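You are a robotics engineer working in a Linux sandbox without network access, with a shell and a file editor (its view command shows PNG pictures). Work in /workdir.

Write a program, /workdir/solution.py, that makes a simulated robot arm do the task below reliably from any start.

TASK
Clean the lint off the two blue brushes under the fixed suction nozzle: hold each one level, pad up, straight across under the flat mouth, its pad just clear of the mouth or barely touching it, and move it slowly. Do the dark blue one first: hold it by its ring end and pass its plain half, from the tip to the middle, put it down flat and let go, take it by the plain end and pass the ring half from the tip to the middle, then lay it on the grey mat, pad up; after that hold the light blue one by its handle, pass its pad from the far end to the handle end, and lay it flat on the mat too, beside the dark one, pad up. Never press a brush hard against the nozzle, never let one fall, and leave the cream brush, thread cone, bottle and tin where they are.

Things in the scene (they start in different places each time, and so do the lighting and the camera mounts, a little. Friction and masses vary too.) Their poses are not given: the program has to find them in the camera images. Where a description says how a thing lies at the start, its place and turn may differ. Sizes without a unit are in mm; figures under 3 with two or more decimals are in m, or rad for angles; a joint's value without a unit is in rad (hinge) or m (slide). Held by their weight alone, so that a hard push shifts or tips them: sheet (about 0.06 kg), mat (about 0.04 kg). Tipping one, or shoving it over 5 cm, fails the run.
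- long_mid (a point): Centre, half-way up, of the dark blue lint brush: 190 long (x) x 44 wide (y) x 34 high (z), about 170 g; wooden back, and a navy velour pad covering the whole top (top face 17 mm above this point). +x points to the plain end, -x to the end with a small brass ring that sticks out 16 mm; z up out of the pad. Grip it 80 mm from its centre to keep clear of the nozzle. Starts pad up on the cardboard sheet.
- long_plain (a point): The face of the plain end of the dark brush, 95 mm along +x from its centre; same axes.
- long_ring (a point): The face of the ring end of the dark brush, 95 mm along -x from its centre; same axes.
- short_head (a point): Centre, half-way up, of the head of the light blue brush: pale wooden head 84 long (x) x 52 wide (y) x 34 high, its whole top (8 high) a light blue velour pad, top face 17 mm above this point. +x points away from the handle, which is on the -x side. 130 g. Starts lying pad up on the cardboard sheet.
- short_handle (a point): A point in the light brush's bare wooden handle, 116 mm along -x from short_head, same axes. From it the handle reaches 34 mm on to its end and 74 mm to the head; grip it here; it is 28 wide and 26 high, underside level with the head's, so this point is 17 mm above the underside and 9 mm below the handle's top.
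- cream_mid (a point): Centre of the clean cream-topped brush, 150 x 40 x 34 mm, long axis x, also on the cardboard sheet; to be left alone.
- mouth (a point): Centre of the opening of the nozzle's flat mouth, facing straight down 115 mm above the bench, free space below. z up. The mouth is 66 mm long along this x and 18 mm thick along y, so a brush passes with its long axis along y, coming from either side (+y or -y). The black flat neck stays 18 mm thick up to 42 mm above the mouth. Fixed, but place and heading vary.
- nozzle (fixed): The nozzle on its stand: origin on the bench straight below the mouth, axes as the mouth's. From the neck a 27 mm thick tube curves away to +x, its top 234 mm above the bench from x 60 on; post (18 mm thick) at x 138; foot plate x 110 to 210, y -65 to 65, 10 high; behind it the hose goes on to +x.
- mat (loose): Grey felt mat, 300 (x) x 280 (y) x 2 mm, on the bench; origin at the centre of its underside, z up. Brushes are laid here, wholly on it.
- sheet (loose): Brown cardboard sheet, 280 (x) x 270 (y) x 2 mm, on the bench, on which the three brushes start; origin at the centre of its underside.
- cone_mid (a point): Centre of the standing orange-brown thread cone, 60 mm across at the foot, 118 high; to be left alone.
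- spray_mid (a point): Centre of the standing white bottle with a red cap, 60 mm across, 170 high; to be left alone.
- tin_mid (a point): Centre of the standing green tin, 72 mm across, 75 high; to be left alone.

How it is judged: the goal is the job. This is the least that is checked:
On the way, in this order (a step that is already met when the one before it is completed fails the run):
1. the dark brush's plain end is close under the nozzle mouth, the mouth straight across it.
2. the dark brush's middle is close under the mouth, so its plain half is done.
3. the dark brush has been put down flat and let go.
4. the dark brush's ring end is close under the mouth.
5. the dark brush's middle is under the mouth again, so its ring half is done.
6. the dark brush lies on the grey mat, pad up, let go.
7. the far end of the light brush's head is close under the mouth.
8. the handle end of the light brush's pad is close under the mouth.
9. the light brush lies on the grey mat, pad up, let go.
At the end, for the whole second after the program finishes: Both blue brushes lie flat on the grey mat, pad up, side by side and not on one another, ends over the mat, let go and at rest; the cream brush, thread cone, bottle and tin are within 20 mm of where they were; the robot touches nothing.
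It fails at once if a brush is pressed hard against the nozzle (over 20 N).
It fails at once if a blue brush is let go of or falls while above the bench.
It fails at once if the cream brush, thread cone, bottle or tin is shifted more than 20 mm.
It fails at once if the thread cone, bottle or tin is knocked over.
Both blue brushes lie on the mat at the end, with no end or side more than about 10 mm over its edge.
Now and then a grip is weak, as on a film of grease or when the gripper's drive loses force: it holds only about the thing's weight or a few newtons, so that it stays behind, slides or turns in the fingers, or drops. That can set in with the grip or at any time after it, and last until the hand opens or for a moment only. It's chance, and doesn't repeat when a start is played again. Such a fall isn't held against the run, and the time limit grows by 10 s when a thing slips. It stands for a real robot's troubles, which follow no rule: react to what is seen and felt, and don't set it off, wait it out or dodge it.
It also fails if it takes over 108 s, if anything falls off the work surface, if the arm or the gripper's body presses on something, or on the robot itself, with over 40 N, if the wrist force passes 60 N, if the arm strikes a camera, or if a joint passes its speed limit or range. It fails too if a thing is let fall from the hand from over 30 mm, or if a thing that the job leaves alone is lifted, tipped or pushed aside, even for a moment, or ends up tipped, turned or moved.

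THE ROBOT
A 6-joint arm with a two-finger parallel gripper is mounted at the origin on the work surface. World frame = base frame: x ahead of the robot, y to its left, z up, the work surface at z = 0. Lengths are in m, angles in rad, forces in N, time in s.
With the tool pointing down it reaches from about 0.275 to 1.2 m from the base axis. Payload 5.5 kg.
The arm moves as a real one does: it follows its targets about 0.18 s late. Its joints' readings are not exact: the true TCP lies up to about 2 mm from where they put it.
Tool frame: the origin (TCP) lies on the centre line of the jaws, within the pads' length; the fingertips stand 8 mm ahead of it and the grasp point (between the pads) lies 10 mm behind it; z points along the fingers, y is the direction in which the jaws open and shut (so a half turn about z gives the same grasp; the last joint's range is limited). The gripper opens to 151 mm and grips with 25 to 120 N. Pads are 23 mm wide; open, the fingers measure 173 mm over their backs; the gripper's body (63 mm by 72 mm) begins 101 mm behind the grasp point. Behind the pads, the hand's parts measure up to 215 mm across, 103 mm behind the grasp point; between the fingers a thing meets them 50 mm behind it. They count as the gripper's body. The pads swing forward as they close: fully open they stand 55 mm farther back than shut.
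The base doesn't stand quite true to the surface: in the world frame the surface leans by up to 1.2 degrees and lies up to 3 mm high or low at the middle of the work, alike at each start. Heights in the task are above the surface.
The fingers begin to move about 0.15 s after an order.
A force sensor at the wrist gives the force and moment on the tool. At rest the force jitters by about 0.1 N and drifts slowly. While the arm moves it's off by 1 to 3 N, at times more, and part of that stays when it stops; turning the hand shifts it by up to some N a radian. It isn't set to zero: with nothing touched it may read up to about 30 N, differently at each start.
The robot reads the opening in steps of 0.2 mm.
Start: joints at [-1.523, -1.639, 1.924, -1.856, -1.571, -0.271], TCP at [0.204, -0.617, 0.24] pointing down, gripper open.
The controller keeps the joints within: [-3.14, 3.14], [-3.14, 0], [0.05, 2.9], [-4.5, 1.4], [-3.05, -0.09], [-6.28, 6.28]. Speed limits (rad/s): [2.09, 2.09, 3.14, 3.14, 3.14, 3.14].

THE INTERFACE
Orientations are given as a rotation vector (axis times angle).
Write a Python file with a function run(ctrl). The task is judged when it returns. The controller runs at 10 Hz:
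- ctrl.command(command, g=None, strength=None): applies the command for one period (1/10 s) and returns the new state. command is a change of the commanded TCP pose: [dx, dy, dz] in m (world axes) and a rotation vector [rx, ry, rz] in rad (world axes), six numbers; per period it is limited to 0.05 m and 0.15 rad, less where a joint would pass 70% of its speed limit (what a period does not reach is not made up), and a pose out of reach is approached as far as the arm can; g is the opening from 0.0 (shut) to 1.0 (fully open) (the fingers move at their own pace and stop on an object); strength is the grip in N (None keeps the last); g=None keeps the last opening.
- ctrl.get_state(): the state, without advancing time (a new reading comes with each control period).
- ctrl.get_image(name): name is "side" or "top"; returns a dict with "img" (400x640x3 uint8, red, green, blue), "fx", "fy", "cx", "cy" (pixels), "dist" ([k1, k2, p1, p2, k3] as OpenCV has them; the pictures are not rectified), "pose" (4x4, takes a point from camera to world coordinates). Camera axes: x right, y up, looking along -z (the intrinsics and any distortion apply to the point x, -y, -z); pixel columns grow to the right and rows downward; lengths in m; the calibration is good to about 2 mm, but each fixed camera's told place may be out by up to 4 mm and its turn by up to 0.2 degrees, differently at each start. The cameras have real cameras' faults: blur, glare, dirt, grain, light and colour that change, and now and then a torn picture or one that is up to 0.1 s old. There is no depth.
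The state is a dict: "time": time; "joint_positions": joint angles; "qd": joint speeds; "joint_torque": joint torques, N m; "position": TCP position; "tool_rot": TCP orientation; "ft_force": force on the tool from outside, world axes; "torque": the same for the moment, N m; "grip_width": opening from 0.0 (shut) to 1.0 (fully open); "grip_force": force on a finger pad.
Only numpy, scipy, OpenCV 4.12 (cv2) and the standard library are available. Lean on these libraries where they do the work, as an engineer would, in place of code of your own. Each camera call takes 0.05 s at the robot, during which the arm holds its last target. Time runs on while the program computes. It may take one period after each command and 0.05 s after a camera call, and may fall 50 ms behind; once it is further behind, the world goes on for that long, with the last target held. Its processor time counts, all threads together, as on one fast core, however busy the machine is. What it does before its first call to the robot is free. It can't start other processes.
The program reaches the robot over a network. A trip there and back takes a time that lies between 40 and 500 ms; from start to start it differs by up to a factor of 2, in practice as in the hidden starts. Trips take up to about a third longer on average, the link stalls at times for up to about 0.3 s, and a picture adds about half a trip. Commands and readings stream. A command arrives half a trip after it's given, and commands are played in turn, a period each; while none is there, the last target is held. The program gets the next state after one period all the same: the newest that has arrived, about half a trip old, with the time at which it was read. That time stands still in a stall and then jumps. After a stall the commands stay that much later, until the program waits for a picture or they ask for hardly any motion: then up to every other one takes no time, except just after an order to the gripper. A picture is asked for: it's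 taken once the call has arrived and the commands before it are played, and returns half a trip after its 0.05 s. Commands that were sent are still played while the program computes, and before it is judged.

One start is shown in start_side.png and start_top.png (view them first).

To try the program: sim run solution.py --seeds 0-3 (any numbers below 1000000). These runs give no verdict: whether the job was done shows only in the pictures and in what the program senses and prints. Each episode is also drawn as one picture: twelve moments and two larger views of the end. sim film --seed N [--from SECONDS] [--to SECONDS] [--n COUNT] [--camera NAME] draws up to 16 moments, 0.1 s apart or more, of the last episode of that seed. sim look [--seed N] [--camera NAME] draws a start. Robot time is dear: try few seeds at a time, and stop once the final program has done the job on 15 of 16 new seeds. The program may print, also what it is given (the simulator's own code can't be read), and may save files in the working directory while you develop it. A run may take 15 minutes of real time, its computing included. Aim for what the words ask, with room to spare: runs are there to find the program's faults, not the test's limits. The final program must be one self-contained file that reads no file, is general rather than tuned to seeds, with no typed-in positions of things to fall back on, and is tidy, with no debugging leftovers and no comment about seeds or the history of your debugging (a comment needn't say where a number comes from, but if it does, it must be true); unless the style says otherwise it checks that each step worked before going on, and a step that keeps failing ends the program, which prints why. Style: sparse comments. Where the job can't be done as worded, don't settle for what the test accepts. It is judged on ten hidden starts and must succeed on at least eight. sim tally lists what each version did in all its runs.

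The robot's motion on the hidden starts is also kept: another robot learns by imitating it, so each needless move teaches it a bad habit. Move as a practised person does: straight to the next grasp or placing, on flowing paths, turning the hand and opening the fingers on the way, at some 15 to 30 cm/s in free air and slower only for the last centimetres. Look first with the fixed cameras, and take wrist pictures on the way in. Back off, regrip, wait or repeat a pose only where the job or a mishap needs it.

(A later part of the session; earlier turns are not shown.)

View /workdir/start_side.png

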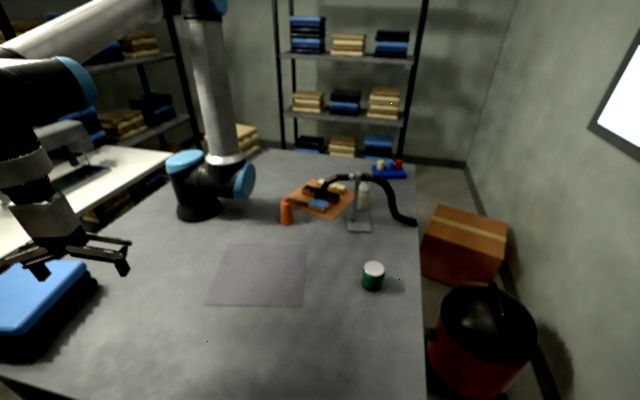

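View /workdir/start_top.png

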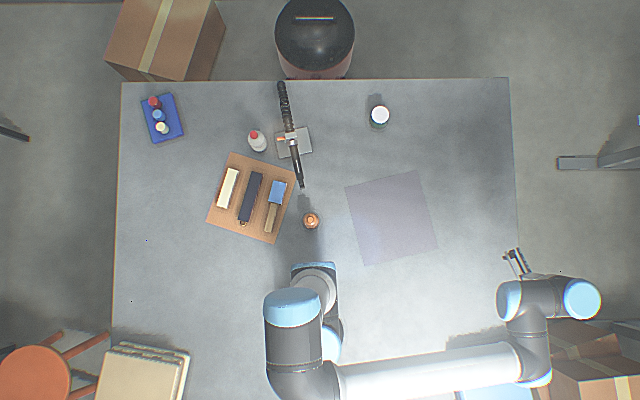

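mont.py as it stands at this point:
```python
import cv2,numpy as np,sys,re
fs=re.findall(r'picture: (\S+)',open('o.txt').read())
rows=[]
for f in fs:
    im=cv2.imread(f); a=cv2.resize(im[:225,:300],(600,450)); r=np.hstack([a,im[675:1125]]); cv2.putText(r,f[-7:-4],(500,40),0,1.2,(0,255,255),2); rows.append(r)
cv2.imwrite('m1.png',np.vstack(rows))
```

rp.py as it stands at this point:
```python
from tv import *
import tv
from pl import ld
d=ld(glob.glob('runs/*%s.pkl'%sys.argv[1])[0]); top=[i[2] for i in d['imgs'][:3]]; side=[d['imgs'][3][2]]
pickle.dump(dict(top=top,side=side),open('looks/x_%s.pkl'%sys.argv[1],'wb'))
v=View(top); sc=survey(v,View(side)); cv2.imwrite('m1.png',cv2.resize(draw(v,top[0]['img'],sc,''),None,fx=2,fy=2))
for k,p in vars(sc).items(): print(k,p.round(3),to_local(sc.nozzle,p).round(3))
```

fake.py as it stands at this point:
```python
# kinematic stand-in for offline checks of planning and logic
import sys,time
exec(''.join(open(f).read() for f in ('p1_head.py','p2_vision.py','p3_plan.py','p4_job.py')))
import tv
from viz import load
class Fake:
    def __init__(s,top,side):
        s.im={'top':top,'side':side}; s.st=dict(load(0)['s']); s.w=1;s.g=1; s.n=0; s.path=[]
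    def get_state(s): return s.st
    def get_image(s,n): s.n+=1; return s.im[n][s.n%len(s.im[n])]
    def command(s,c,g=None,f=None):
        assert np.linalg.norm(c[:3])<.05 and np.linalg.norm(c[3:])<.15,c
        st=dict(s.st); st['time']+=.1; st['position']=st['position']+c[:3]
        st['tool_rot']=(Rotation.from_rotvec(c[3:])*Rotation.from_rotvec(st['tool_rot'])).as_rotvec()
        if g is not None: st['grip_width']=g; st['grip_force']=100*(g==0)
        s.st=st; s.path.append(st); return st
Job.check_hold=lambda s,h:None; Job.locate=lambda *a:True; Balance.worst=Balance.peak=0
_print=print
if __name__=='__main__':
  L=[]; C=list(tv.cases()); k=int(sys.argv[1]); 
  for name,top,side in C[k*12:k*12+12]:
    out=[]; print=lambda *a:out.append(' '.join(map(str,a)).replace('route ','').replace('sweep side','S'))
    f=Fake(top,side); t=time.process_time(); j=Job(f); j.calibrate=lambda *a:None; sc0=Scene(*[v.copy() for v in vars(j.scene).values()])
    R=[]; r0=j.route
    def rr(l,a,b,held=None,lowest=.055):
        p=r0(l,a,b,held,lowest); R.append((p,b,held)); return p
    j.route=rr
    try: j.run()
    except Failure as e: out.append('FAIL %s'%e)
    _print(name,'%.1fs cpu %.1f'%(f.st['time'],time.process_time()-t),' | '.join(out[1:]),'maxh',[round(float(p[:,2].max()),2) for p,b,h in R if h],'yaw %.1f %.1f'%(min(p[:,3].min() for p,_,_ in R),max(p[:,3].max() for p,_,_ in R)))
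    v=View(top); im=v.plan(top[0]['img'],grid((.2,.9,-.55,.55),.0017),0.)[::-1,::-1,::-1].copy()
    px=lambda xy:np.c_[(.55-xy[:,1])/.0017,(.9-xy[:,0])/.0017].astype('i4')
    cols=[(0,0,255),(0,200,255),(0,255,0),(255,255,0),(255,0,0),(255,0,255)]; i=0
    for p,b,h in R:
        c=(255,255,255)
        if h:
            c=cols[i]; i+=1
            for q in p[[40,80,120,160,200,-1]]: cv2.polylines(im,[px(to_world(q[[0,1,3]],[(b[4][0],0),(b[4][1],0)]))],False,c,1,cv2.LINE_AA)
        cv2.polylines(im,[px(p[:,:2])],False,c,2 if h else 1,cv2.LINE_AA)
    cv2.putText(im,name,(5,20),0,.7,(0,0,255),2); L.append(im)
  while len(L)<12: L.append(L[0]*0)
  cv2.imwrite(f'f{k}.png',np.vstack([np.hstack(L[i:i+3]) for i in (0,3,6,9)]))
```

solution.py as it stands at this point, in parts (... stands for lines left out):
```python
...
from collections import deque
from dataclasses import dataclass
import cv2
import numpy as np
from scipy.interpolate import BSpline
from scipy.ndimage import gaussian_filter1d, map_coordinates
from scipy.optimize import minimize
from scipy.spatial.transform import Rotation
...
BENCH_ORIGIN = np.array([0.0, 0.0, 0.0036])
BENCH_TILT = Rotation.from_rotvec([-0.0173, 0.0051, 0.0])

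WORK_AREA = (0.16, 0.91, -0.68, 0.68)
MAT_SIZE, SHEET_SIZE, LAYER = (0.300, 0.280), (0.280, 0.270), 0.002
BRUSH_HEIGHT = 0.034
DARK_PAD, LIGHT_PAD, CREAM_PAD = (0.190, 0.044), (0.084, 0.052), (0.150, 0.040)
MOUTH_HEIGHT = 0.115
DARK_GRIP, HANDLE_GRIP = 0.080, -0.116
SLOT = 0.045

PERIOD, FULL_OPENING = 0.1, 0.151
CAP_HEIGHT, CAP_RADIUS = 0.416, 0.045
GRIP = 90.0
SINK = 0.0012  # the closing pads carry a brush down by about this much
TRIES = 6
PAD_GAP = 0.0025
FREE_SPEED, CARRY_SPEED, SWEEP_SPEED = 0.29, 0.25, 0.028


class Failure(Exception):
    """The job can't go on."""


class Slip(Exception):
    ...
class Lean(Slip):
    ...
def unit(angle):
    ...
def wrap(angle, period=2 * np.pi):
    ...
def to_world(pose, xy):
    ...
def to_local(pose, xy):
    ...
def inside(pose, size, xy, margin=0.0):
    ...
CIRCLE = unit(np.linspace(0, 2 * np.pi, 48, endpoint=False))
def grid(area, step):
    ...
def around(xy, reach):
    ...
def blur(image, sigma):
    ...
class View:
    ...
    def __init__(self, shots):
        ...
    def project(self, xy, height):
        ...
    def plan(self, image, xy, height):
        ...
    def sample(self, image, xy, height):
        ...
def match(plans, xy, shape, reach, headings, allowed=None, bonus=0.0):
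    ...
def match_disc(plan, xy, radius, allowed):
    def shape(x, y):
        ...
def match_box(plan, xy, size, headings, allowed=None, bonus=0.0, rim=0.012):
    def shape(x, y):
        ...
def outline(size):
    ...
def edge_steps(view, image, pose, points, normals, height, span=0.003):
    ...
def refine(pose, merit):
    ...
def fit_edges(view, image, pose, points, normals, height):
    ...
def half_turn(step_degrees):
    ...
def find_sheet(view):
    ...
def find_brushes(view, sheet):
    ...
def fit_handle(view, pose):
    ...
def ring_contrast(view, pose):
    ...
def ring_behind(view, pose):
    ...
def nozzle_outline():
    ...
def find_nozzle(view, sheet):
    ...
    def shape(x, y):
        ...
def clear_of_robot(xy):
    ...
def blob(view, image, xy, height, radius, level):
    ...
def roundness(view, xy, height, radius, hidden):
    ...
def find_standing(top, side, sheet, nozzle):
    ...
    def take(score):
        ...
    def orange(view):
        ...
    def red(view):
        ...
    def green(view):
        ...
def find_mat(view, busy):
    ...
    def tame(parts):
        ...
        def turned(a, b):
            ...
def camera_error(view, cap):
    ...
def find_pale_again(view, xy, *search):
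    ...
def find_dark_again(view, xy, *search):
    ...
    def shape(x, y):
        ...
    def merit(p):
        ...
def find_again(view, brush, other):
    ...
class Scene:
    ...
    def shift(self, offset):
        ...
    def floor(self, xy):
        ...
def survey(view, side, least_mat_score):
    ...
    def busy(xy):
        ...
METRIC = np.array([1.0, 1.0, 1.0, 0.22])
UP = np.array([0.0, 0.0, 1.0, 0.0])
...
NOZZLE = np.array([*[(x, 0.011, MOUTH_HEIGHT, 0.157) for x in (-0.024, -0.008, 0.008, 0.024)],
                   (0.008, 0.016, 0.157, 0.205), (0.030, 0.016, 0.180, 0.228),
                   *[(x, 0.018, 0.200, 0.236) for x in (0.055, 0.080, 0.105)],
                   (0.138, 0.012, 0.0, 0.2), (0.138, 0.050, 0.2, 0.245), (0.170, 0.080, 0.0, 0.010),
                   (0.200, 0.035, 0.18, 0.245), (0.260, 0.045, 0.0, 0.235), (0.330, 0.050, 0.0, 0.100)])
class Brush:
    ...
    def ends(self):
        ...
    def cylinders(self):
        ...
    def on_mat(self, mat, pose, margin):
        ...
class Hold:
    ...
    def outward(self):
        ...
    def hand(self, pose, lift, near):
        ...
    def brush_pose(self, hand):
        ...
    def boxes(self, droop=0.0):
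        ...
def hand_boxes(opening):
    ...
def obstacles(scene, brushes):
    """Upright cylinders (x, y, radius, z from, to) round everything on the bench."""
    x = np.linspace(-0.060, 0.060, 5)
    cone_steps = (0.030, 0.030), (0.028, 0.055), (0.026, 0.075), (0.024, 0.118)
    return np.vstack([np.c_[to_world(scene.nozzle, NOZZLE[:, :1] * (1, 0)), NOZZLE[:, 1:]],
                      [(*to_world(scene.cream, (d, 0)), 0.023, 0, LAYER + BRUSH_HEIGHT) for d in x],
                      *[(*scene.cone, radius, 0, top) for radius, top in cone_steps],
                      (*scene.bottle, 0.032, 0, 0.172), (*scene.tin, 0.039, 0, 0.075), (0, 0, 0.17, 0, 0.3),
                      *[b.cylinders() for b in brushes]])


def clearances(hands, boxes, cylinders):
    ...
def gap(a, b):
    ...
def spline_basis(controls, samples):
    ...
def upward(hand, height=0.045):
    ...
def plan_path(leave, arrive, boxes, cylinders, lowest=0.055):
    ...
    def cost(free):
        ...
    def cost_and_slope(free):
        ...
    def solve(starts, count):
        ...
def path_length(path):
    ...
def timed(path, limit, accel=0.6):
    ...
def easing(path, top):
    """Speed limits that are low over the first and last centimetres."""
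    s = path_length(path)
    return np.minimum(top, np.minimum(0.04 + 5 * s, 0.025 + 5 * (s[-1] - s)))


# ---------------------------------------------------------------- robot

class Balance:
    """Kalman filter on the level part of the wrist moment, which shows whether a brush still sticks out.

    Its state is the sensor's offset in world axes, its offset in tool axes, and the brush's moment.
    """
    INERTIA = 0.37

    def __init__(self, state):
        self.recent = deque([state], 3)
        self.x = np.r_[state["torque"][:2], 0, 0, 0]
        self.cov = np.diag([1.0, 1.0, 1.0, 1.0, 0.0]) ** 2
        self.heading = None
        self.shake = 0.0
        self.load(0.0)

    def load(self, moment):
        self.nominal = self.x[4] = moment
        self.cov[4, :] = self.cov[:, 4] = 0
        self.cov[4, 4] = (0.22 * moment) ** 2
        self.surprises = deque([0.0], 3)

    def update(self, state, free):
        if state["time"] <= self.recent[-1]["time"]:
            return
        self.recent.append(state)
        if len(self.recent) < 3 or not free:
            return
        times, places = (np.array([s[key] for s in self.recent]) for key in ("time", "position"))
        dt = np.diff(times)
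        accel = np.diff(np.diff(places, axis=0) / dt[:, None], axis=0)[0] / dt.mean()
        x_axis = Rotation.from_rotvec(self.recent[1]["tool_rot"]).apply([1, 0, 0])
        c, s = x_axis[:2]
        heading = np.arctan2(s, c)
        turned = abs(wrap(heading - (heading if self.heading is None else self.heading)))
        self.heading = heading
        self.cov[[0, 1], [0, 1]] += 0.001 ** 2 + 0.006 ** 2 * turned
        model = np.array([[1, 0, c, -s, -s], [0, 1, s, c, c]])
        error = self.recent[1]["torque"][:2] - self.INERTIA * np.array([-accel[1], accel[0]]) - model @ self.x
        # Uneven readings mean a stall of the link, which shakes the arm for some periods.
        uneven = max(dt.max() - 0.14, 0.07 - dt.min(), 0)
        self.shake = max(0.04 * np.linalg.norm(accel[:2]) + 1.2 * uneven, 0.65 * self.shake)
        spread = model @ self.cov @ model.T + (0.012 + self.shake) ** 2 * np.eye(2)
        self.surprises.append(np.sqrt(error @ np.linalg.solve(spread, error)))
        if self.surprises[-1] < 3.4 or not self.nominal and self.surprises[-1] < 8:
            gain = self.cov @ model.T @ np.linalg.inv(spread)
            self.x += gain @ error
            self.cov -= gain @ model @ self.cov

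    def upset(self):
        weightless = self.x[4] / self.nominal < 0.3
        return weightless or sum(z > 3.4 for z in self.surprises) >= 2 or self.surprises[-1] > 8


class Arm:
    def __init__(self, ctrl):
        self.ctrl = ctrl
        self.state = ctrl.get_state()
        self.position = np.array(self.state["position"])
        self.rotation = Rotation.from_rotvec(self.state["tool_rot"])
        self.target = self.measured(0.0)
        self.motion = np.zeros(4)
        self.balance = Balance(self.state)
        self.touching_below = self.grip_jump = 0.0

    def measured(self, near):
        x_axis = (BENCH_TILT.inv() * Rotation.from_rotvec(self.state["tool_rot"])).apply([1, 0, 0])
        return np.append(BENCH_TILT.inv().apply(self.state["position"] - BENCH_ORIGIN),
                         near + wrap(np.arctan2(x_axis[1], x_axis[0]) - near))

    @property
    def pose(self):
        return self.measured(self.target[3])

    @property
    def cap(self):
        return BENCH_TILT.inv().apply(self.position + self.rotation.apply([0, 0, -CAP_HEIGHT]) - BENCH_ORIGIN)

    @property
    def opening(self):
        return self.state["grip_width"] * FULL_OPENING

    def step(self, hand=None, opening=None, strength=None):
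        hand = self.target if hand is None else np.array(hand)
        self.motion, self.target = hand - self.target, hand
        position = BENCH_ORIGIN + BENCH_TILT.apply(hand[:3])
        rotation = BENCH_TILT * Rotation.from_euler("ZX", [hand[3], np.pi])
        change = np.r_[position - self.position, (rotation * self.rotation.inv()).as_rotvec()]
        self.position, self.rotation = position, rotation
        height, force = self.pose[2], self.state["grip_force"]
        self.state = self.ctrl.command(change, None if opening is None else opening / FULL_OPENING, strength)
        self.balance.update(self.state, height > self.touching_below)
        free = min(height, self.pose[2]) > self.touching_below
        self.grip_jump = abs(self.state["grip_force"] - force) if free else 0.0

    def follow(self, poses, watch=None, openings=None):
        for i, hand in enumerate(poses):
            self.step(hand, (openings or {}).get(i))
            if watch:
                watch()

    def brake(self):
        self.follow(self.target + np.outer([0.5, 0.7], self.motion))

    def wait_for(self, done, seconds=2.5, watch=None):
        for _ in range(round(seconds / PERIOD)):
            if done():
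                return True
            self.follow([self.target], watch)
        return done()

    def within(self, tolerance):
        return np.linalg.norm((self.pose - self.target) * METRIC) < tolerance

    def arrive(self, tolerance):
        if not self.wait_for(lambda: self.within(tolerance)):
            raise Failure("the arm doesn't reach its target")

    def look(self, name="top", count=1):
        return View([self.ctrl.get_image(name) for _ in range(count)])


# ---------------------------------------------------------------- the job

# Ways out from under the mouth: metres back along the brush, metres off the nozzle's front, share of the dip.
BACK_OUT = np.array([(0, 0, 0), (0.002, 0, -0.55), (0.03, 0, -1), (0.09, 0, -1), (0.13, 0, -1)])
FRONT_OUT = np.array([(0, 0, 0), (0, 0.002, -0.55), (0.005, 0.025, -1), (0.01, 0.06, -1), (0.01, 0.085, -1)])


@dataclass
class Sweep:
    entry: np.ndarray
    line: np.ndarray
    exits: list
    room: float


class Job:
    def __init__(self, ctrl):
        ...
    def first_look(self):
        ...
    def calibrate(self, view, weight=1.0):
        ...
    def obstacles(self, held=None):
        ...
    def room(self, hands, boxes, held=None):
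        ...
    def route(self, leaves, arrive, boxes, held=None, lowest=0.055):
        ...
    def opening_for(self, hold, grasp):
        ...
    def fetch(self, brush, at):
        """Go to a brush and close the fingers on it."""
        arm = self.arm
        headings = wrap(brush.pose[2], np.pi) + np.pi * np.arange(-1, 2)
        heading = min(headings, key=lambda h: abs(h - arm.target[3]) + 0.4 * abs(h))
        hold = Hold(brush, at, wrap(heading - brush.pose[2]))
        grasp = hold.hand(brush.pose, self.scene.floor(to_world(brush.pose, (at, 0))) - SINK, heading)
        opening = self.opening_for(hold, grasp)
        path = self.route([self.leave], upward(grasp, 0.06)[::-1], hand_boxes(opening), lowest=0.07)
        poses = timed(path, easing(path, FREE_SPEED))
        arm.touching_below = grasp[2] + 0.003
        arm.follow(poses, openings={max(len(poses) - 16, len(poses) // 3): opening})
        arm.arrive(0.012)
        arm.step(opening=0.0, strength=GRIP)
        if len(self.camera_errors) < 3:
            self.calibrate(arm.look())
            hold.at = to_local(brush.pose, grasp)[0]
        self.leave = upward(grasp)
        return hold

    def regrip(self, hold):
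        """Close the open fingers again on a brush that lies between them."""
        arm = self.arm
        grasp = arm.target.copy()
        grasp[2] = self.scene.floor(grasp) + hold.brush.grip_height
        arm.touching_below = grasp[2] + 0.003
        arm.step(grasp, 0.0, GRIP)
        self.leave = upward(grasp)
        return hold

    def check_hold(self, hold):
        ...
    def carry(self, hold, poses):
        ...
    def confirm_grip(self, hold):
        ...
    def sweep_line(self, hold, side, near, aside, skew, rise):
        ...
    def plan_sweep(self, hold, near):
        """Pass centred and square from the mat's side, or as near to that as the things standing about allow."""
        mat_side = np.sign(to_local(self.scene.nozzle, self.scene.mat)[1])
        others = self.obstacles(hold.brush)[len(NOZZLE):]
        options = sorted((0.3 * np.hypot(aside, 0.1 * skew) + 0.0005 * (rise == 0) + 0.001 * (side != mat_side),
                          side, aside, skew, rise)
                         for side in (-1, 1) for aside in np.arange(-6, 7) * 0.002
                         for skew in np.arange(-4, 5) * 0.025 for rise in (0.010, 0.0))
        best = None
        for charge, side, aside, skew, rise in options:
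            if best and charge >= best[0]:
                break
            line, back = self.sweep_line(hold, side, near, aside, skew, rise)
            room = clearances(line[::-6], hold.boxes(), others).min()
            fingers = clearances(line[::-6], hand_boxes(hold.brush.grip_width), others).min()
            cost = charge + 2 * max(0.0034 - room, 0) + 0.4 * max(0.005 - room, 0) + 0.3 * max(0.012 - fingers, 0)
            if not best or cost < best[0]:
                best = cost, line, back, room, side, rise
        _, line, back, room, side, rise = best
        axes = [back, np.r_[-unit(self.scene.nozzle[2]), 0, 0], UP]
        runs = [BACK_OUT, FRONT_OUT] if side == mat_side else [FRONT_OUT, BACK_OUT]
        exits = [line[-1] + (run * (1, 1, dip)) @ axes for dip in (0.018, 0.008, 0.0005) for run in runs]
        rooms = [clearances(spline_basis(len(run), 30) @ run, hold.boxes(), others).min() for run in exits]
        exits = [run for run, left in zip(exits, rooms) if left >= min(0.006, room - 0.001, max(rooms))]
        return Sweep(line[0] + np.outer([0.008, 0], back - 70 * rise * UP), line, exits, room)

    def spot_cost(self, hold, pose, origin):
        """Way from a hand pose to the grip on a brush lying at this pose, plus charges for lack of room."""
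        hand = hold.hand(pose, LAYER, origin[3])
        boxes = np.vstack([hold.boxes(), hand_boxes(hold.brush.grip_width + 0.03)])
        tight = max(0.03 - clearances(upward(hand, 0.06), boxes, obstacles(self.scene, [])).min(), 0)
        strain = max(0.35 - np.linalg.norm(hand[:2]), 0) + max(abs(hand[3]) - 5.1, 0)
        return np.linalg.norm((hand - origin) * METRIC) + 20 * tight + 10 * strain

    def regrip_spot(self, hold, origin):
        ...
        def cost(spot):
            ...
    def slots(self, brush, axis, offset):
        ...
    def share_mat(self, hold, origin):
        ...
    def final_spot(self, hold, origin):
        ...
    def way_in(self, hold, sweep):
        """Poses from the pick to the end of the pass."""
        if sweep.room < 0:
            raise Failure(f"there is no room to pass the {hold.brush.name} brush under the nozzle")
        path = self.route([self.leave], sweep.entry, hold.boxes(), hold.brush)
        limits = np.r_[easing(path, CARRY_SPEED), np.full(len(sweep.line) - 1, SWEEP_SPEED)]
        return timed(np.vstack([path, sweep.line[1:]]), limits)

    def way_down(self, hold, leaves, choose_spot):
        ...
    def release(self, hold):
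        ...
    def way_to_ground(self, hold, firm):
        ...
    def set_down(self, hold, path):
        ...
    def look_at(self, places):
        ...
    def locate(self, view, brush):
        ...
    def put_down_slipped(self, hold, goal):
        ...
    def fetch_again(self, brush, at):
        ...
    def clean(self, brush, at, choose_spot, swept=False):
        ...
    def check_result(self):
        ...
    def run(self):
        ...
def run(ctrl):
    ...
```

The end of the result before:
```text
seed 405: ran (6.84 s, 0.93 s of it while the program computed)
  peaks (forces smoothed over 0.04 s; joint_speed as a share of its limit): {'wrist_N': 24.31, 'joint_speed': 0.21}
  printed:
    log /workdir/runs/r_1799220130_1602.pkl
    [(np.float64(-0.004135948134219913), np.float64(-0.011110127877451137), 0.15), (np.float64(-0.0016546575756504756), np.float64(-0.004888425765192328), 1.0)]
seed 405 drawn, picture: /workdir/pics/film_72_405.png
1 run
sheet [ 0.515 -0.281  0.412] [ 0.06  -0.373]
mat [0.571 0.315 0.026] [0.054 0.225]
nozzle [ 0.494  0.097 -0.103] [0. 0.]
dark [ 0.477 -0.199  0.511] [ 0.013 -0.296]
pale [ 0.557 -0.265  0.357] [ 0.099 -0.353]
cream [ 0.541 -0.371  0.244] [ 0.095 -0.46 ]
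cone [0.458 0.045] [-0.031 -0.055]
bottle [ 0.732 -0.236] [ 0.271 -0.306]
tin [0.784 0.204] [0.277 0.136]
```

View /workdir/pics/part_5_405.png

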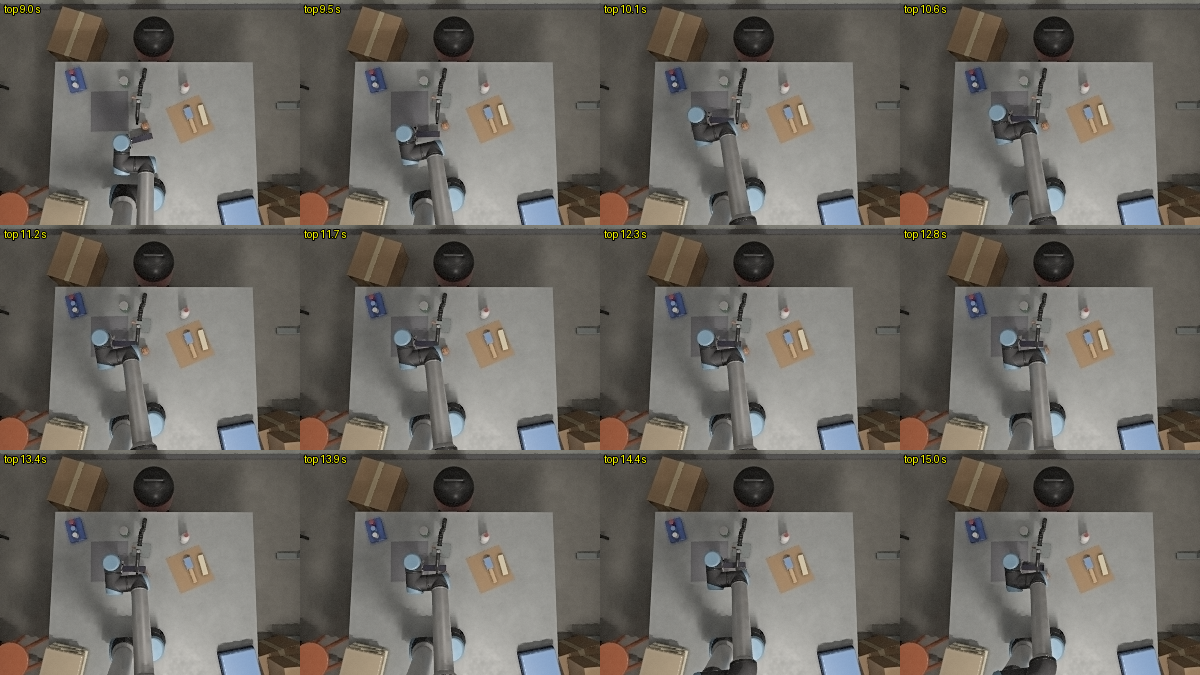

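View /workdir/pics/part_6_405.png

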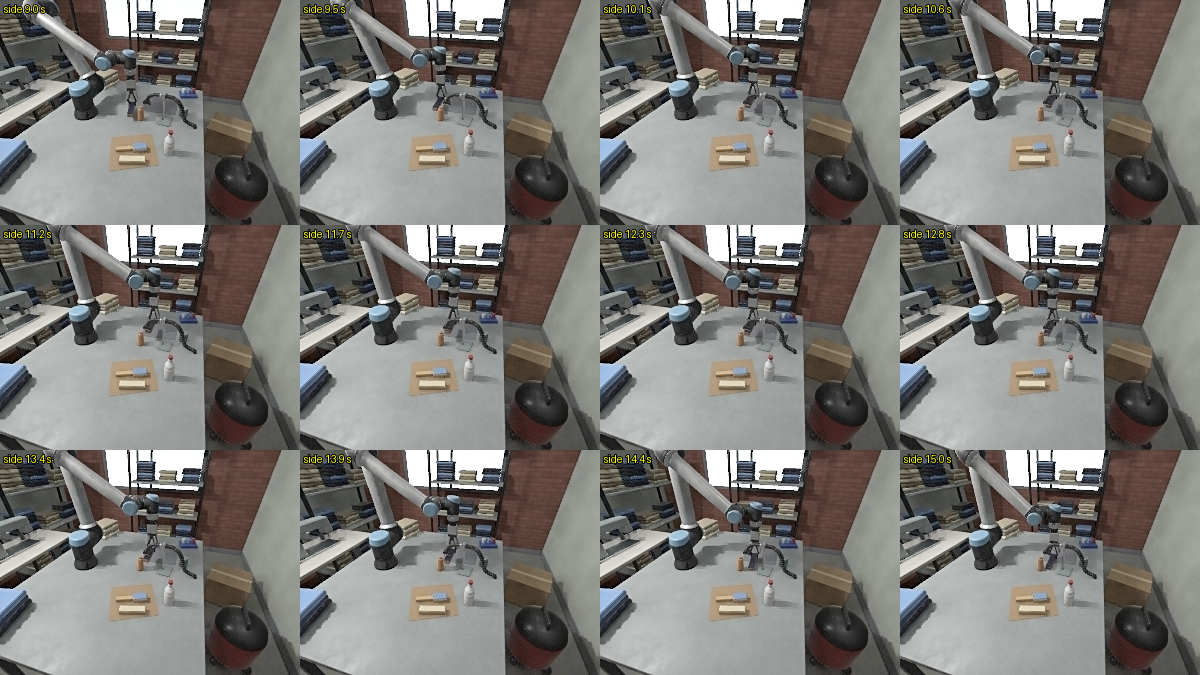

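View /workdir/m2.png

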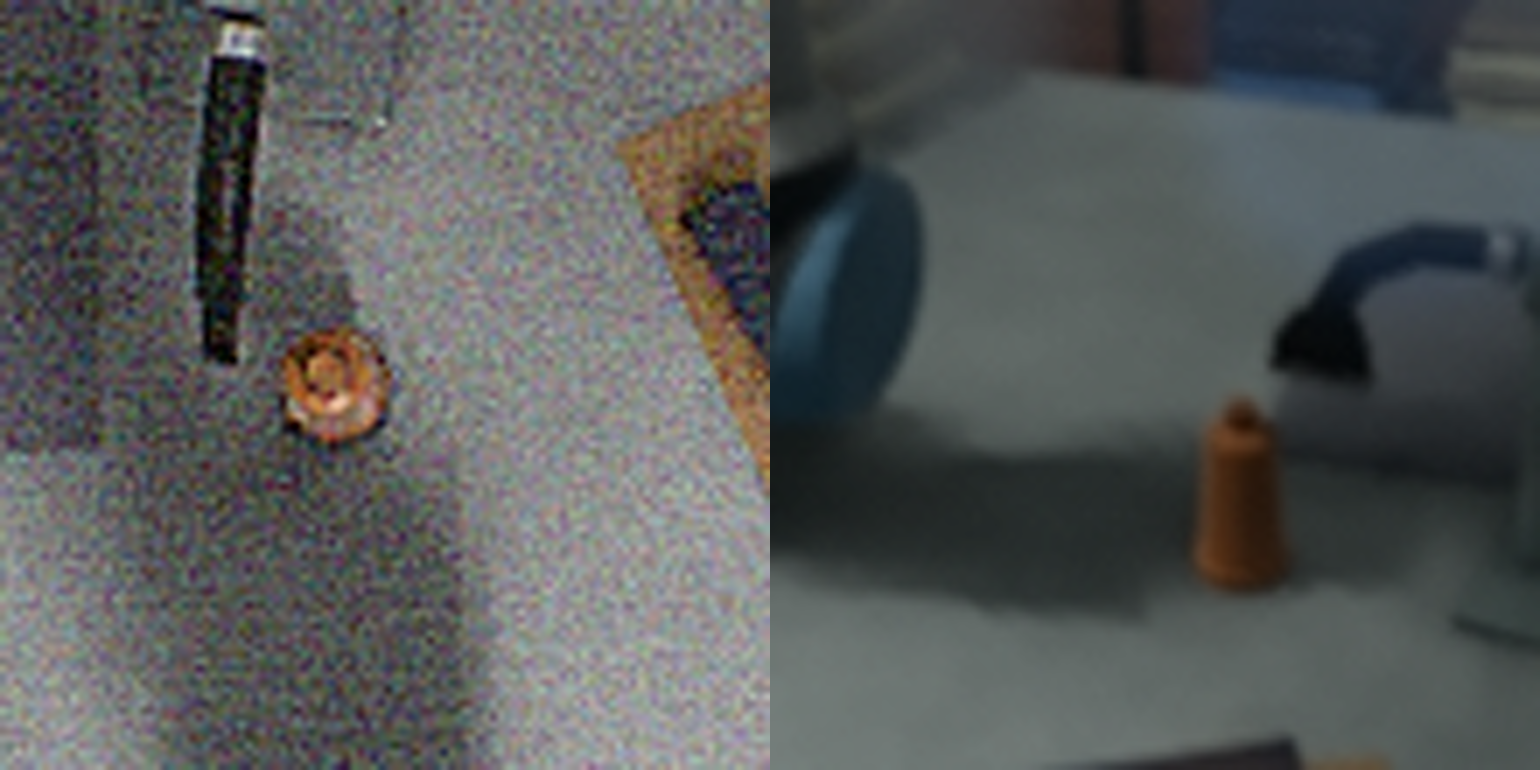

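```bash
cd /workdir; sim run solution.py --seeds 408-411 | tee o.txt | grep -v drawn; python3 mont.py
```

View /workdir/m1.png

```text
seed 408: ran (8.31 s, 0.95 s of it while the program computed)
  peaks (forces smoothed over 0.04 s; joint_speed as a share of its limit): {'wrist_N': 20.23, 'joint_speed': 0.43}
  printed:
    Stopped: there is no room to pass the dark brush under the nozzle
seed 409: ran (51.8 s, 1.39 s of it while the program computed)
  peaks (forces smoothed over 0.04 s; joint_speed as a share of its limit): {'wrist_N': 29.51, 'joint_speed': 0.42}
seed 410: ran (54.36 s, 1.33 s of it while the program computed)
  peaks (forces smoothed over 0.04 s; joint_speed as a share of its limit): {'wrist_N': 23.66, 'joint_speed': 0.44}
seed 411: ran (51.61 s, 1.44 s of it while the program computed)
  peaks (forces smoothed over 0.04 s; joint_speed as a share of its limit): {'wrist_N': 30.87, 'joint_speed': 0.4}
4 run
```

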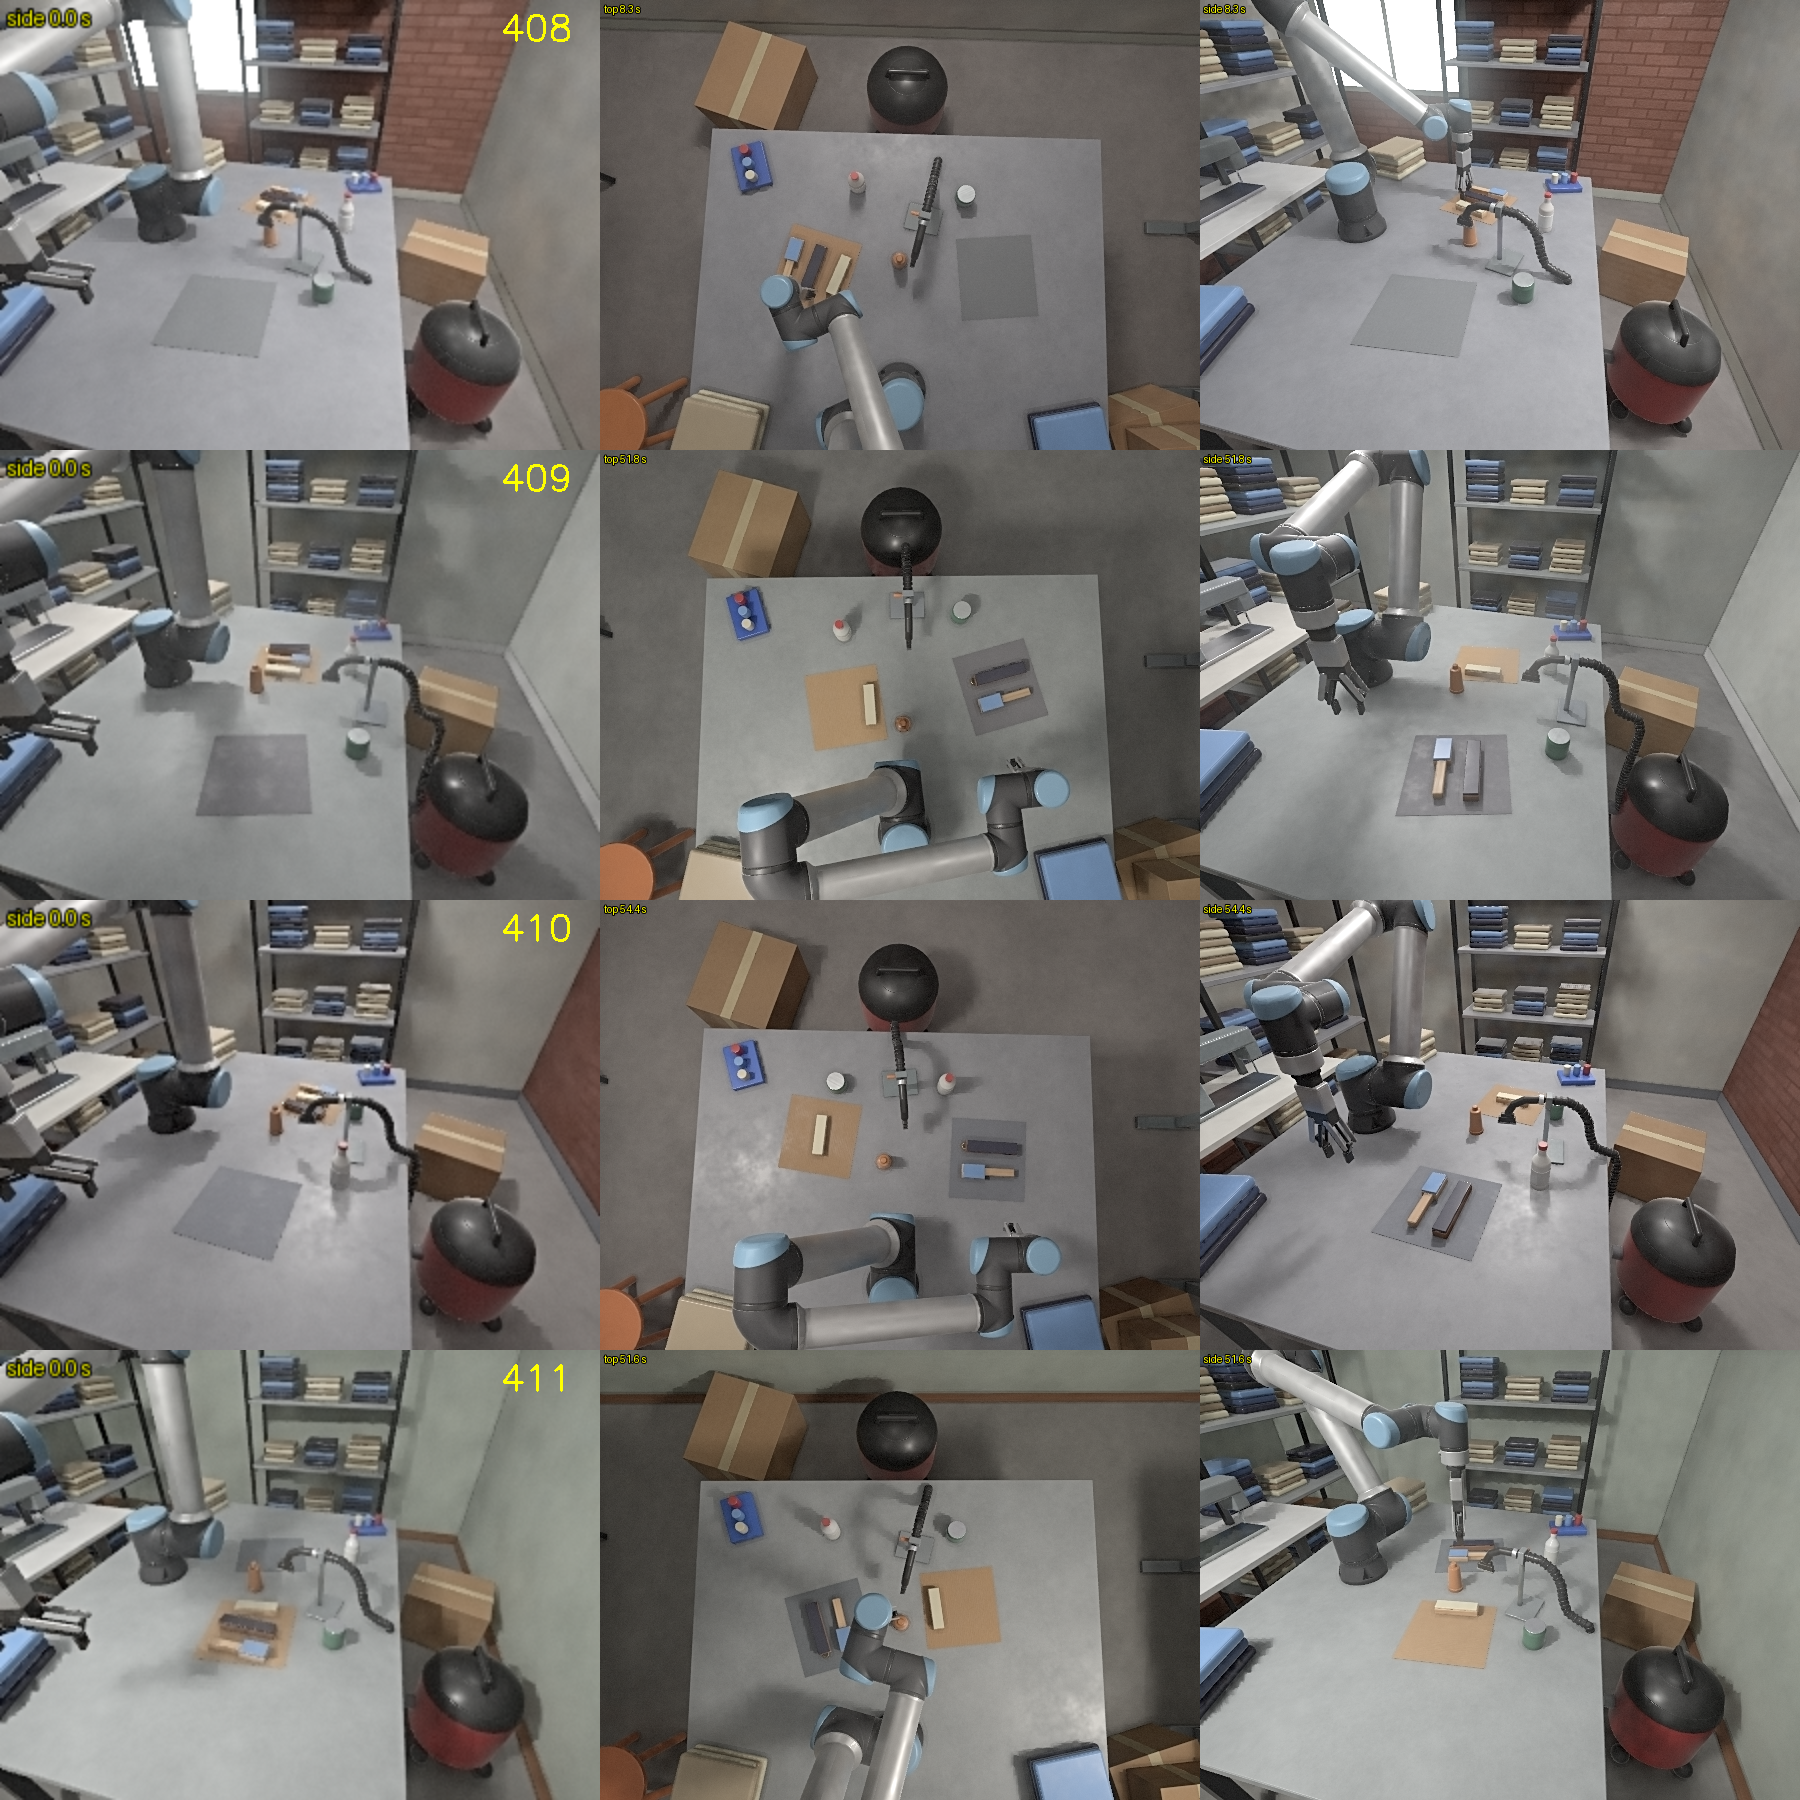

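```bash
cd /workdir; cat solution.py harness.py > dev2.py; printf '\nJob.run=lambda s:None\n' >> dev2.py
sim run dev2.py --seeds 408 | tee o.txt | grep log; P=$(grep -o '_[0-9]*.pkl' o.txt | tr -d '_.pkl'); python3 rp.py $P; cat tv.py | head -30
cat > dist.py <<'E'
exec(open('solution.py').read())
import tv,pickle
S={}
for name,top,side in tv.cases():
    try: S[name]=vars(survey(View(top),View(side),2.))
    except Failure as e: print(name,e)
pickle.dump(S,open('scenes.pkl','wb'))
N=np.array([s['nozzle'] for s in S.values()]); 
for k in('cone','bottle'):
    C=np.array([s[k] for s in S.values()]); l=np.array([to_local(n,c) for n,c in zip(N,C)])
    print(k,len(l),C.min(0),C.max(0)); print([(n,*(p*1e3).round()) for n,p in zip(S,l) if abs(p[0])<.07 and abs(p[1])<.15])
print(N.min(0),N.max(0))
C=np.array([s['cone'] for s in S.values()]); l=np.concatenate([to_local(n,C) for n in N]); 
for w in (.02,.03,.04,.05): print(w,np.mean((abs(l[:,0])<w)&(abs(l[:,1])<.12)),np.mean((abs(l[:,0])<w)&(abs(l[:,1])<.12)&(np.hypot(*l.T)>.055)))
E
OMP_NUM_THREADS=1 python3 dist.py | sed 's/np.float64//g'
```

```text
    log /workdir/runs/r_1799220336_5796.pkl
sheet [ 0.415  0.318 -0.269] [-0.123  0.342]
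mat [ 0.408 -0.354  0.079] [ 0.017 -0.316]
nozzle [ 0.461 -0.042 -0.219] [0. 0.]
dark [ 0.414  0.321 -0.284] [-0.125  0.345]
pale [ 0.487  0.394 -0.263] [-0.07   0.431]
cream [ 0.401  0.228 -0.384] [-0.117  0.251]
cone [0.456 0.008] [-0.016  0.048]
bottle [0.736 0.173] [0.222 0.269]
tin [ 0.708 -0.228] [ 0.282 -0.128]
import sys,time,pickle,glob
exec(open('p1_head.py').read()+open('p2_vision.py').read())
from viz import load
def cases():
    for k in range(22): yield 'g%d'%k, load(k)['top'][:3], load(k)['side'][:1]
    nom=dict(load(1)['top'][0]); P=np.mean([load(k)['top'][0]['pose'] for k in range(22)],0)
    P[:3,:3]=Rotation.from_matrix(P[:3,:3]).as_matrix(); nom['pose']=P
    ns=dict(load(1)['side'][0]); P=np.mean([load(k)['side'][0]['pose'] for k in range(22)],0); P[:3,:3]=Rotation.from_matrix(P[:3,:3]).as_matrix(); ns['pose']=P
    for f in sorted(glob.glob('looks/top_*.png'),key=lambda f:int(f[10:-4])):
        yield f[10:-4],[dict(nom,img=cv2.imread(f)[...,::-1].copy())],[dict(ns,img=cv2.imread(f.replace('top','side'))[...,::-1].copy())]
    for f in sorted(glob.glob('looks/x_*.pkl')):
        d=pickle.load(open(f,'rb')); yield f[6:-4],d['top'],d['side']
def draw(v,img,sc,name):
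    S=2; im=cv2.resize(img[...,::-1],None,fx=S,fy=S,interpolation=cv2.INTER_CUBIC)
    def px(xy,h): return np.round(((v.project(np.array(xy),h)+.5)*S-.5)*16).astype(np.int32)
    def box(p,s,h,c): cv2.polylines(im,[px(to_world(p,np.array([[1,1],[1,-1],[-1,-1],[-1,1]])*s/2),h)],True,c,1,cv2.LINE_AA,4)
    def dot(p,h,r,c): cv2.circle(im,tuple(px(p,h).tolist()),int(r*16),c,1,cv2.LINE_AA,4)
    if sc:
        box(sc.sheet,SHEET_SIZE,0,(255,0,0));box(sc.mat,MAT_SIZE,0,(0,0,255));box(sc.dark,DARK_PAD,.034,(0,255,0));box(sc.pale,LIGHT_PAD,.034,(0,0,255));box(sc.cream,CREAM_PAD,.034,(255,0,255))
        dot(to_world(sc.dark,(-.08,0)),.034,3,(0,255,255));dot(to_world(sc.pale,(-.14,0)),.028,2,(255,0,0))
        dot(to_world(sc.nozzle,(-.033,0)),.115,2,(0,0,255));dot(to_world(sc.nozzle,(.138,0)),.234,2,(0,0,255))
        dot(sc.cone,0,17,(255,0,0));dot(sc.bottle,.17,10,(255,255,0));dot(sc.tin,.075,20,(255,0,255));dot(sc.tin,.075,21,(255,0,255));dot(sc.tin,.075,3,(255,0,255));dot(sc.bottle,.17,12,(255,255,0))
    im=im[170:560,300:980].copy(); cv2.putText(im,name,(5,20),0,.7,(0,0,255),2); return im
if __name__=='__main__':
    L=[]
    for name,shots,sd in list(cases())[int(sys.argv[1])*36:][:36]:
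        t=time.process_time(); v=View(shots)
        try:
            sc=survey(v,View(sd)); print(name,'%.2fs mat %.2f ring %.3f %.3f'%(time.process_time()-t,survey.score,ring_contrast(v,sc.dark),ring_contrast(v,sc.dark+(0,0,np.pi))),np.round(sc.nozzle,3),np.round(to_local(sc.nozzle,sc.cone),3))
        except Failure as e: print(name,e); sc=None
cone 115 [ 0.32968996 -0.07089961] [0.51113325 0.08704696]
[('g3', (-56.0), (-49.0)), ('g17', (-41.0), (-51.0)), ('30', (-44.0), (-54.0)), ('38', (-51.0), (57.0)), ('210', (-67.0), (35.0)), ('226', (-62.0), (86.0)), ('240', (-69.0), (104.0)), ('252', (-60.0), (150.0)), ('x_1602', (-31.0), (-55.0)), ('x_5796', (-16.0), (48.0))]
bottle 115 [ 0.68709053 -0.28830599] [0.8123477  0.29425145]
[('219', (47.0), (103.0)), ('228', (39.0), (-115.0)), ('248', (66.0), (-129.0))]
[ 0.45608145 -0.13437347 -0.29208067] [0.7152669  0.14352971 0.30902493]
0.02 0.008241965973534972 0.004763705103969754
0.03 0.01565217391304348 0.009300567107750473
0.04 0.02616257088846881 0.016483931947069944
0.05 0.03780718336483932 0.025179584120982985
```

```bash
cd /workdir; cp solution.py sol_v2.py; python3 - <<'E'
s=open('solution.py').read()
def rep(a,b,n=1):
    global s
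    assert s.count(a)==n,(a,s.count(a)); s=s.replace(a,b)
rep("MOUTH_HEIGHT = 0.115\n","MOUTH_HEIGHT, MOUTH_LENGTH = 0.115, 0.066\n")
rep("PAD_GAP = 0.0025\n","PAD_GAP, MOST_SKEW = 0.0025, 0.25\n")
rep("(0.030, 0.030), (0.028, 0.055), (0.026, 0.075), (0.024, 0.118)","(0.032, 0.030), (0.030, 0.055), (0.028, 0.075), (0.026, 0.118)")
rep("    exits: list\n    room: float\n","    exits: list\n    room: float\n    aside: float\n    skew: float\n")
rep('''        options = sorted((0.3 * np.hypot(aside, 0.1 * skew) + 0.0005 * (rise == 0) + 0.001 * (side != mat_side),
                          side, aside, skew, rise)
                         for side in (-1, 1) for aside in np.arange(-6, 7) * 0.002
                         for skew in np.arange(-4, 5) * 0.025 for rise in (0.010, 0.0))
''','''        play = (MOUTH_LENGTH - hold.brush.pad[1]) / 2
        options = sorted((0.3 * np.hypot(aside, 0.07 * skew) + 0.0005 * (rise == 0) + 0.001 * (side != mat_side),
                          side, aside, skew, rise)
                         for side in (-1, 1) for aside in np.arange(-3, 4) / 3 * play
                         for skew in np.arange(-8, 9) / 8 * MOST_SKEW for rise in (0.010, 0.0))
''')
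rep("best = cost, line, back, room, side, rise\n        _, line, back, room, side, rise = best","best = cost, line, back, room, side, aside, skew, rise\n        _, line, back, room, side, aside, skew, rise = best")
rep("line, exits, room)\n","line, exits, room, aside, skew)\n")
rep('''        if sweep.room < 0:
            raise Failure(f"there is no room to pass the {hold.brush.name} brush under the nozzle")
''','')
rep('''    def spot_cost(self''','''    def check_room(self, brush, at):
        sweep = self.plan_sweep(Hold(brush, at, 0.0), 0.0)
        if sweep.room < 0:
            raise Failure(f"a thing that must be left alone leaves no room to pass the {brush.name} brush")
        if sweep.aside or sweep.skew:
            print(f"To clear a thing in the way, the {brush.name} brush passes {abs(sweep.aside) * 1000:.0f} mm "
                  f"off centre and {abs(np.degrees(sweep.skew)):.0f} degrees off square")

    def spot_cost(self''')
rep('''        arm = self.arm
        hold = self.fetch(brush, at)
        for tries_left''','''        arm = self.arm
        if not swept:
            self.check_room(brush, at)
        hold = self.fetch(brush, at)
        for tries_left''')
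open('solution.py','w').write(s)
t=open('fake.py').read()
t=t.replace("exec(''.join(open(f).read() for f in ('p1_head.py','p2_vision.py','p3_plan.py','p4_job.py')))","exec(open('solution.py').read())")
t=t.replace("p=r0(l,a,b,held,lowest); R.append((p,b,held)); return p","p=r0(l,a,b,held,lowest); R.append((p,b,held)); RM.append(j.room(p[30:-30],b,held)); return p")
t=t.replace("R=[]; r0=j.route","""R=[]; RM=[]; SW=[]; r0=j.route; w0=j.way_in
    def ww(h,sw):
        SW.append('%.1f/%.0f'%(sw.room*1e3,1e3*clearances(sw.line,hand_boxes(h.brush.grip_width),j.obstacles(h.brush)).min())); return w0(h,sw)
    j.way_in=ww""")
t=t.replace("' | '.join(out[1:]),'maxh',[round(float(p[:,2].max()),2) for p,b,h in R if h],'yaw %.1f %.1f'%(min(p[:,3].min() for p,_,_ in R),max(p[:,3].max() for p,_,_ in R)))","SW,'route %.3f'%min(RM+[9]),' | '.join(o.replace('To clear a thing in the way, the ','').replace('brush passes ','').replace(' off centre and','').replace(' degrees off square','d') for o in out))")
open('fake.py','w').write(t)
E
awk 'length>120{print FNR}' solution.py; nproc; export OMP_NUM_THREADS=1; seq 0 9 | xargs -P 4 -I{} sh -c 'python3 fake.py {} > fk{}.txt 2>&1'; cat fk?.txt | wc -l; cat fk?.txt | grep -E 'mm|FAIL|Error|Trace|route 0.00|route -'
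```

```text
4
115
g3 44.4s cpu 2.8 ['7.0/22', '7.0/22', '4.1/16'] route 0.003 
g14 43.4s cpu 2.9 ['11.3/11', '11.3/11', '17.6/15'] route 0.012 dark 0 mm 2d | dark 0 mm 2d
g17 50.7s cpu 4.3 ['4.3/23', '4.3/23', '4.8/3'] route 0.003 dark 7 mm 5d | dark 7 mm 5d | light 7 mm 14d
g18 43.9s cpu 3.0 ['44.2/22', '42.5/22', '55.3/16'] route 0.008 
12 43.6s cpu 2.8 ['13.1/13', '13.1/13', '14.5/15'] route 0.006 
14 44.9s cpu 2.9 ['12.6/11', '12.6/11', '22.1/16'] route 0.011 dark 0 mm 2d | dark 0 mm 2d
20 42.5s cpu 3.1 ['96.4/22', '96.4/22', '54.4/16'] route 0.009 
22 43.4s cpu 2.9 ['11.6/11', '11.6/11', '18.7/16'] route 0.011 dark 0 mm 2d | dark 0 mm 2d
30 50.2s cpu 4.0 ['4.5/23', '4.5/23', '3.6/17'] route 0.003 dark 7 mm 2d | dark 7 mm 2d | light 7 mm 5d
35 44.5s cpu 2.9 ['63.0/22', '50.9/22', '72.6/16'] route 0.007 
38 45.4s cpu 3.1 ['4.5/23', '4.5/23', '4.9/17'] route 0.003 dark 0 mm 2d | dark 0 mm 2d | light 5 mm 2d
219 39.7s cpu 3.4 ['6.2/18', '6.2/18', '4.7/13'] route 0.013 dark 4 mm 5d | dark 4 mm 5d | light 5 mm 5d
223 44.4s cpu 2.8 ['3.5/22', '3.5/22', '3.9/16'] route 0.003 
224 42.9s cpu 3.0 ['14.0/14', '14.0/14', '15.3/15'] route 0.007 
226 44.1s cpu 3.1 ['12.9/22', '12.9/22', '9.1/16'] route 0.007 
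228 44.6s cpu 3.8 ['4.9/19', '4.9/19', '4.5/13'] route 0.012 dark 7 mm 5d | dark 7 mm 5d | light 5 mm 5d
239 45.1s cpu 3.1 ['68.5/22', '68.5/22', '42.2/16'] route 0.007 
240 45.0s cpu 3.0 ['12.2/12', '12.2/12', '13.7/14'] route 0.003 dark 0 mm 2d | dark 0 mm 2d
241 44.6s cpu 2.9 ['12.8/13', '12.8/13', '12.8/13'] route 0.013 dark 0 mm 4d | dark 0 mm 4d | light 0 mm 4d
258 43.4s cpu 2.9 ['95.2/22', '88.9/22', '92.7/16'] route 0.007 
x_1602 27.6s cpu 3.9 ['3.4/22', '3.4/22'] route 0.003 dark 11 mm 11d | dark 11 mm 11d | FAIL a thing that must be left alone leaves no room to pass the light brush
x_29554 44.3s cpu 2.8 ['3.5/22', '3.5/22', '3.5/16'] route 0.003 
x_5796 0.0s cpu 1.8 [] route 9.000 FAIL a thing that must be left alone leaves no room to pass the dark brush
```

```bash
cd /workdir; python3 - <<'E'
s=open('solution.py').read()
def rep(a,b,n=1):
    global s
    assert s.count(a)==n,(a,s.count(a)); s=s.replace(a,b)
rep('''        others = self.obstacles(hold.brush)[len(NOZZLE):]
        play''','''        everything = self.obstacles(hold.brush)
        others = everything[len(NOZZLE):]
        play''')
rep("hand_boxes(hold.brush.grip_width), others).min()\n            cost","hand_boxes(hold.brush.grip_width), everything).min()\n            cost")
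rep("0.3 * max(0.012 - fingers, 0)","0.6 * max(0.008 - fingers, 0)")
open('solution.py','w').write(s)
E
export OMP_NUM_THREADS=1; seq 0 9 | xargs -P 4 -I{} sh -c 'python3 fake.py {} > fk{}.txt 2>&1'; cat fk?.txt | wc -l; cat fk?.txt | grep -E 'mm|FAIL|Error|Trace|route 0.00[0-4]|route -|/[0-9]'"'"
```

```text
115
g3 44.4s cpu 3.0 ['7.0/22', '7.0/22', '4.1/16'] route 0.003 
g14 43.4s cpu 3.0 ['11.3/11', '11.3/11', '17.6/15'] route 0.012 dark 0 mm 2d | dark 0 mm 2d
g17 49.5s cpu 4.5 ['4.3/23', '4.3/23', '4.2/17'] route 0.003 dark 7 mm 5d | dark 7 mm 5d | light 7 mm 11d
14 44.3s cpu 3.0 ['8.1/7', '8.1/7', '22.1/16'] route 0.012 
15 45.0s cpu 3.2 ['3.5/7', '3.5/7', '3.5/15'] route 0.011 
22 43.4s cpu 3.1 ['11.6/11', '11.6/11', '18.7/16'] route 0.011 dark 0 mm 2d | dark 0 mm 2d
30 50.9s cpu 4.0 ['4.5/23', '4.5/23', '4.5/8'] route 0.003 dark 7 mm 2d | dark 7 mm 2d | light 7 mm 9d
38 45.4s cpu 3.1 ['4.5/23', '4.5/23', '4.9/17'] route 0.003 dark 0 mm 2d | dark 0 mm 2d | light 5 mm 2d
214 43.6s cpu 2.9 ['8.3/8', '8.3/8', '9.9/10'] route 0.007 dark 0 mm 2d | dark 0 mm 2d
219 39.7s cpu 3.3 ['6.2/18', '6.2/18', '4.7/13'] route 0.013 dark 4 mm 5d | dark 4 mm 5d | light 5 mm 5d
223 44.4s cpu 2.9 ['3.5/22', '3.5/22', '3.9/16'] route 0.003 
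225 46.3s cpu 3.0 ['9.2/9', '9.2/9', '9.2/9'] route 0.009 dark 0 mm 2d | dark 0 mm 2d | light 0 mm 2d
228 44.6s cpu 3.6 ['4.9/19', '4.9/19', '4.5/13'] route 0.012 dark 7 mm 5d | dark 7 mm 5d | light 5 mm 5d
230 43.0s cpu 2.7 ['26.4/22', '26.4/22', '8.7/9'] route 0.013 
240 45.2s cpu 2.8 ['9.4/9', '9.4/9', '13.7/14'] route 0.003 
241 44.6s cpu 2.9 ['10.5/11', '10.5/11', '9.2/9'] route 0.010 dark 4 mm 2d | dark 4 mm 2d | light 2 mm 2d
254 41.8s cpu 2.1 ['37.1/22', '45.9/22', '8.9/8'] route 0.012 
x_1602 27.6s cpu 4.1 ['3.4/22', '3.4/22'] route 0.003 dark 11 mm 11d | dark 11 mm 11d | FAIL a thing that must be left alone leaves no room to pass the light brush
x_29554 46.2s cpu 3.2 ['3.5/7', '3.5/7', '3.5/8'] route 0.002 
x_5796 0.0s cpu 1.8 [] route 9.000 FAIL a thing that must be left alone leaves no room to pass the dark brush
```

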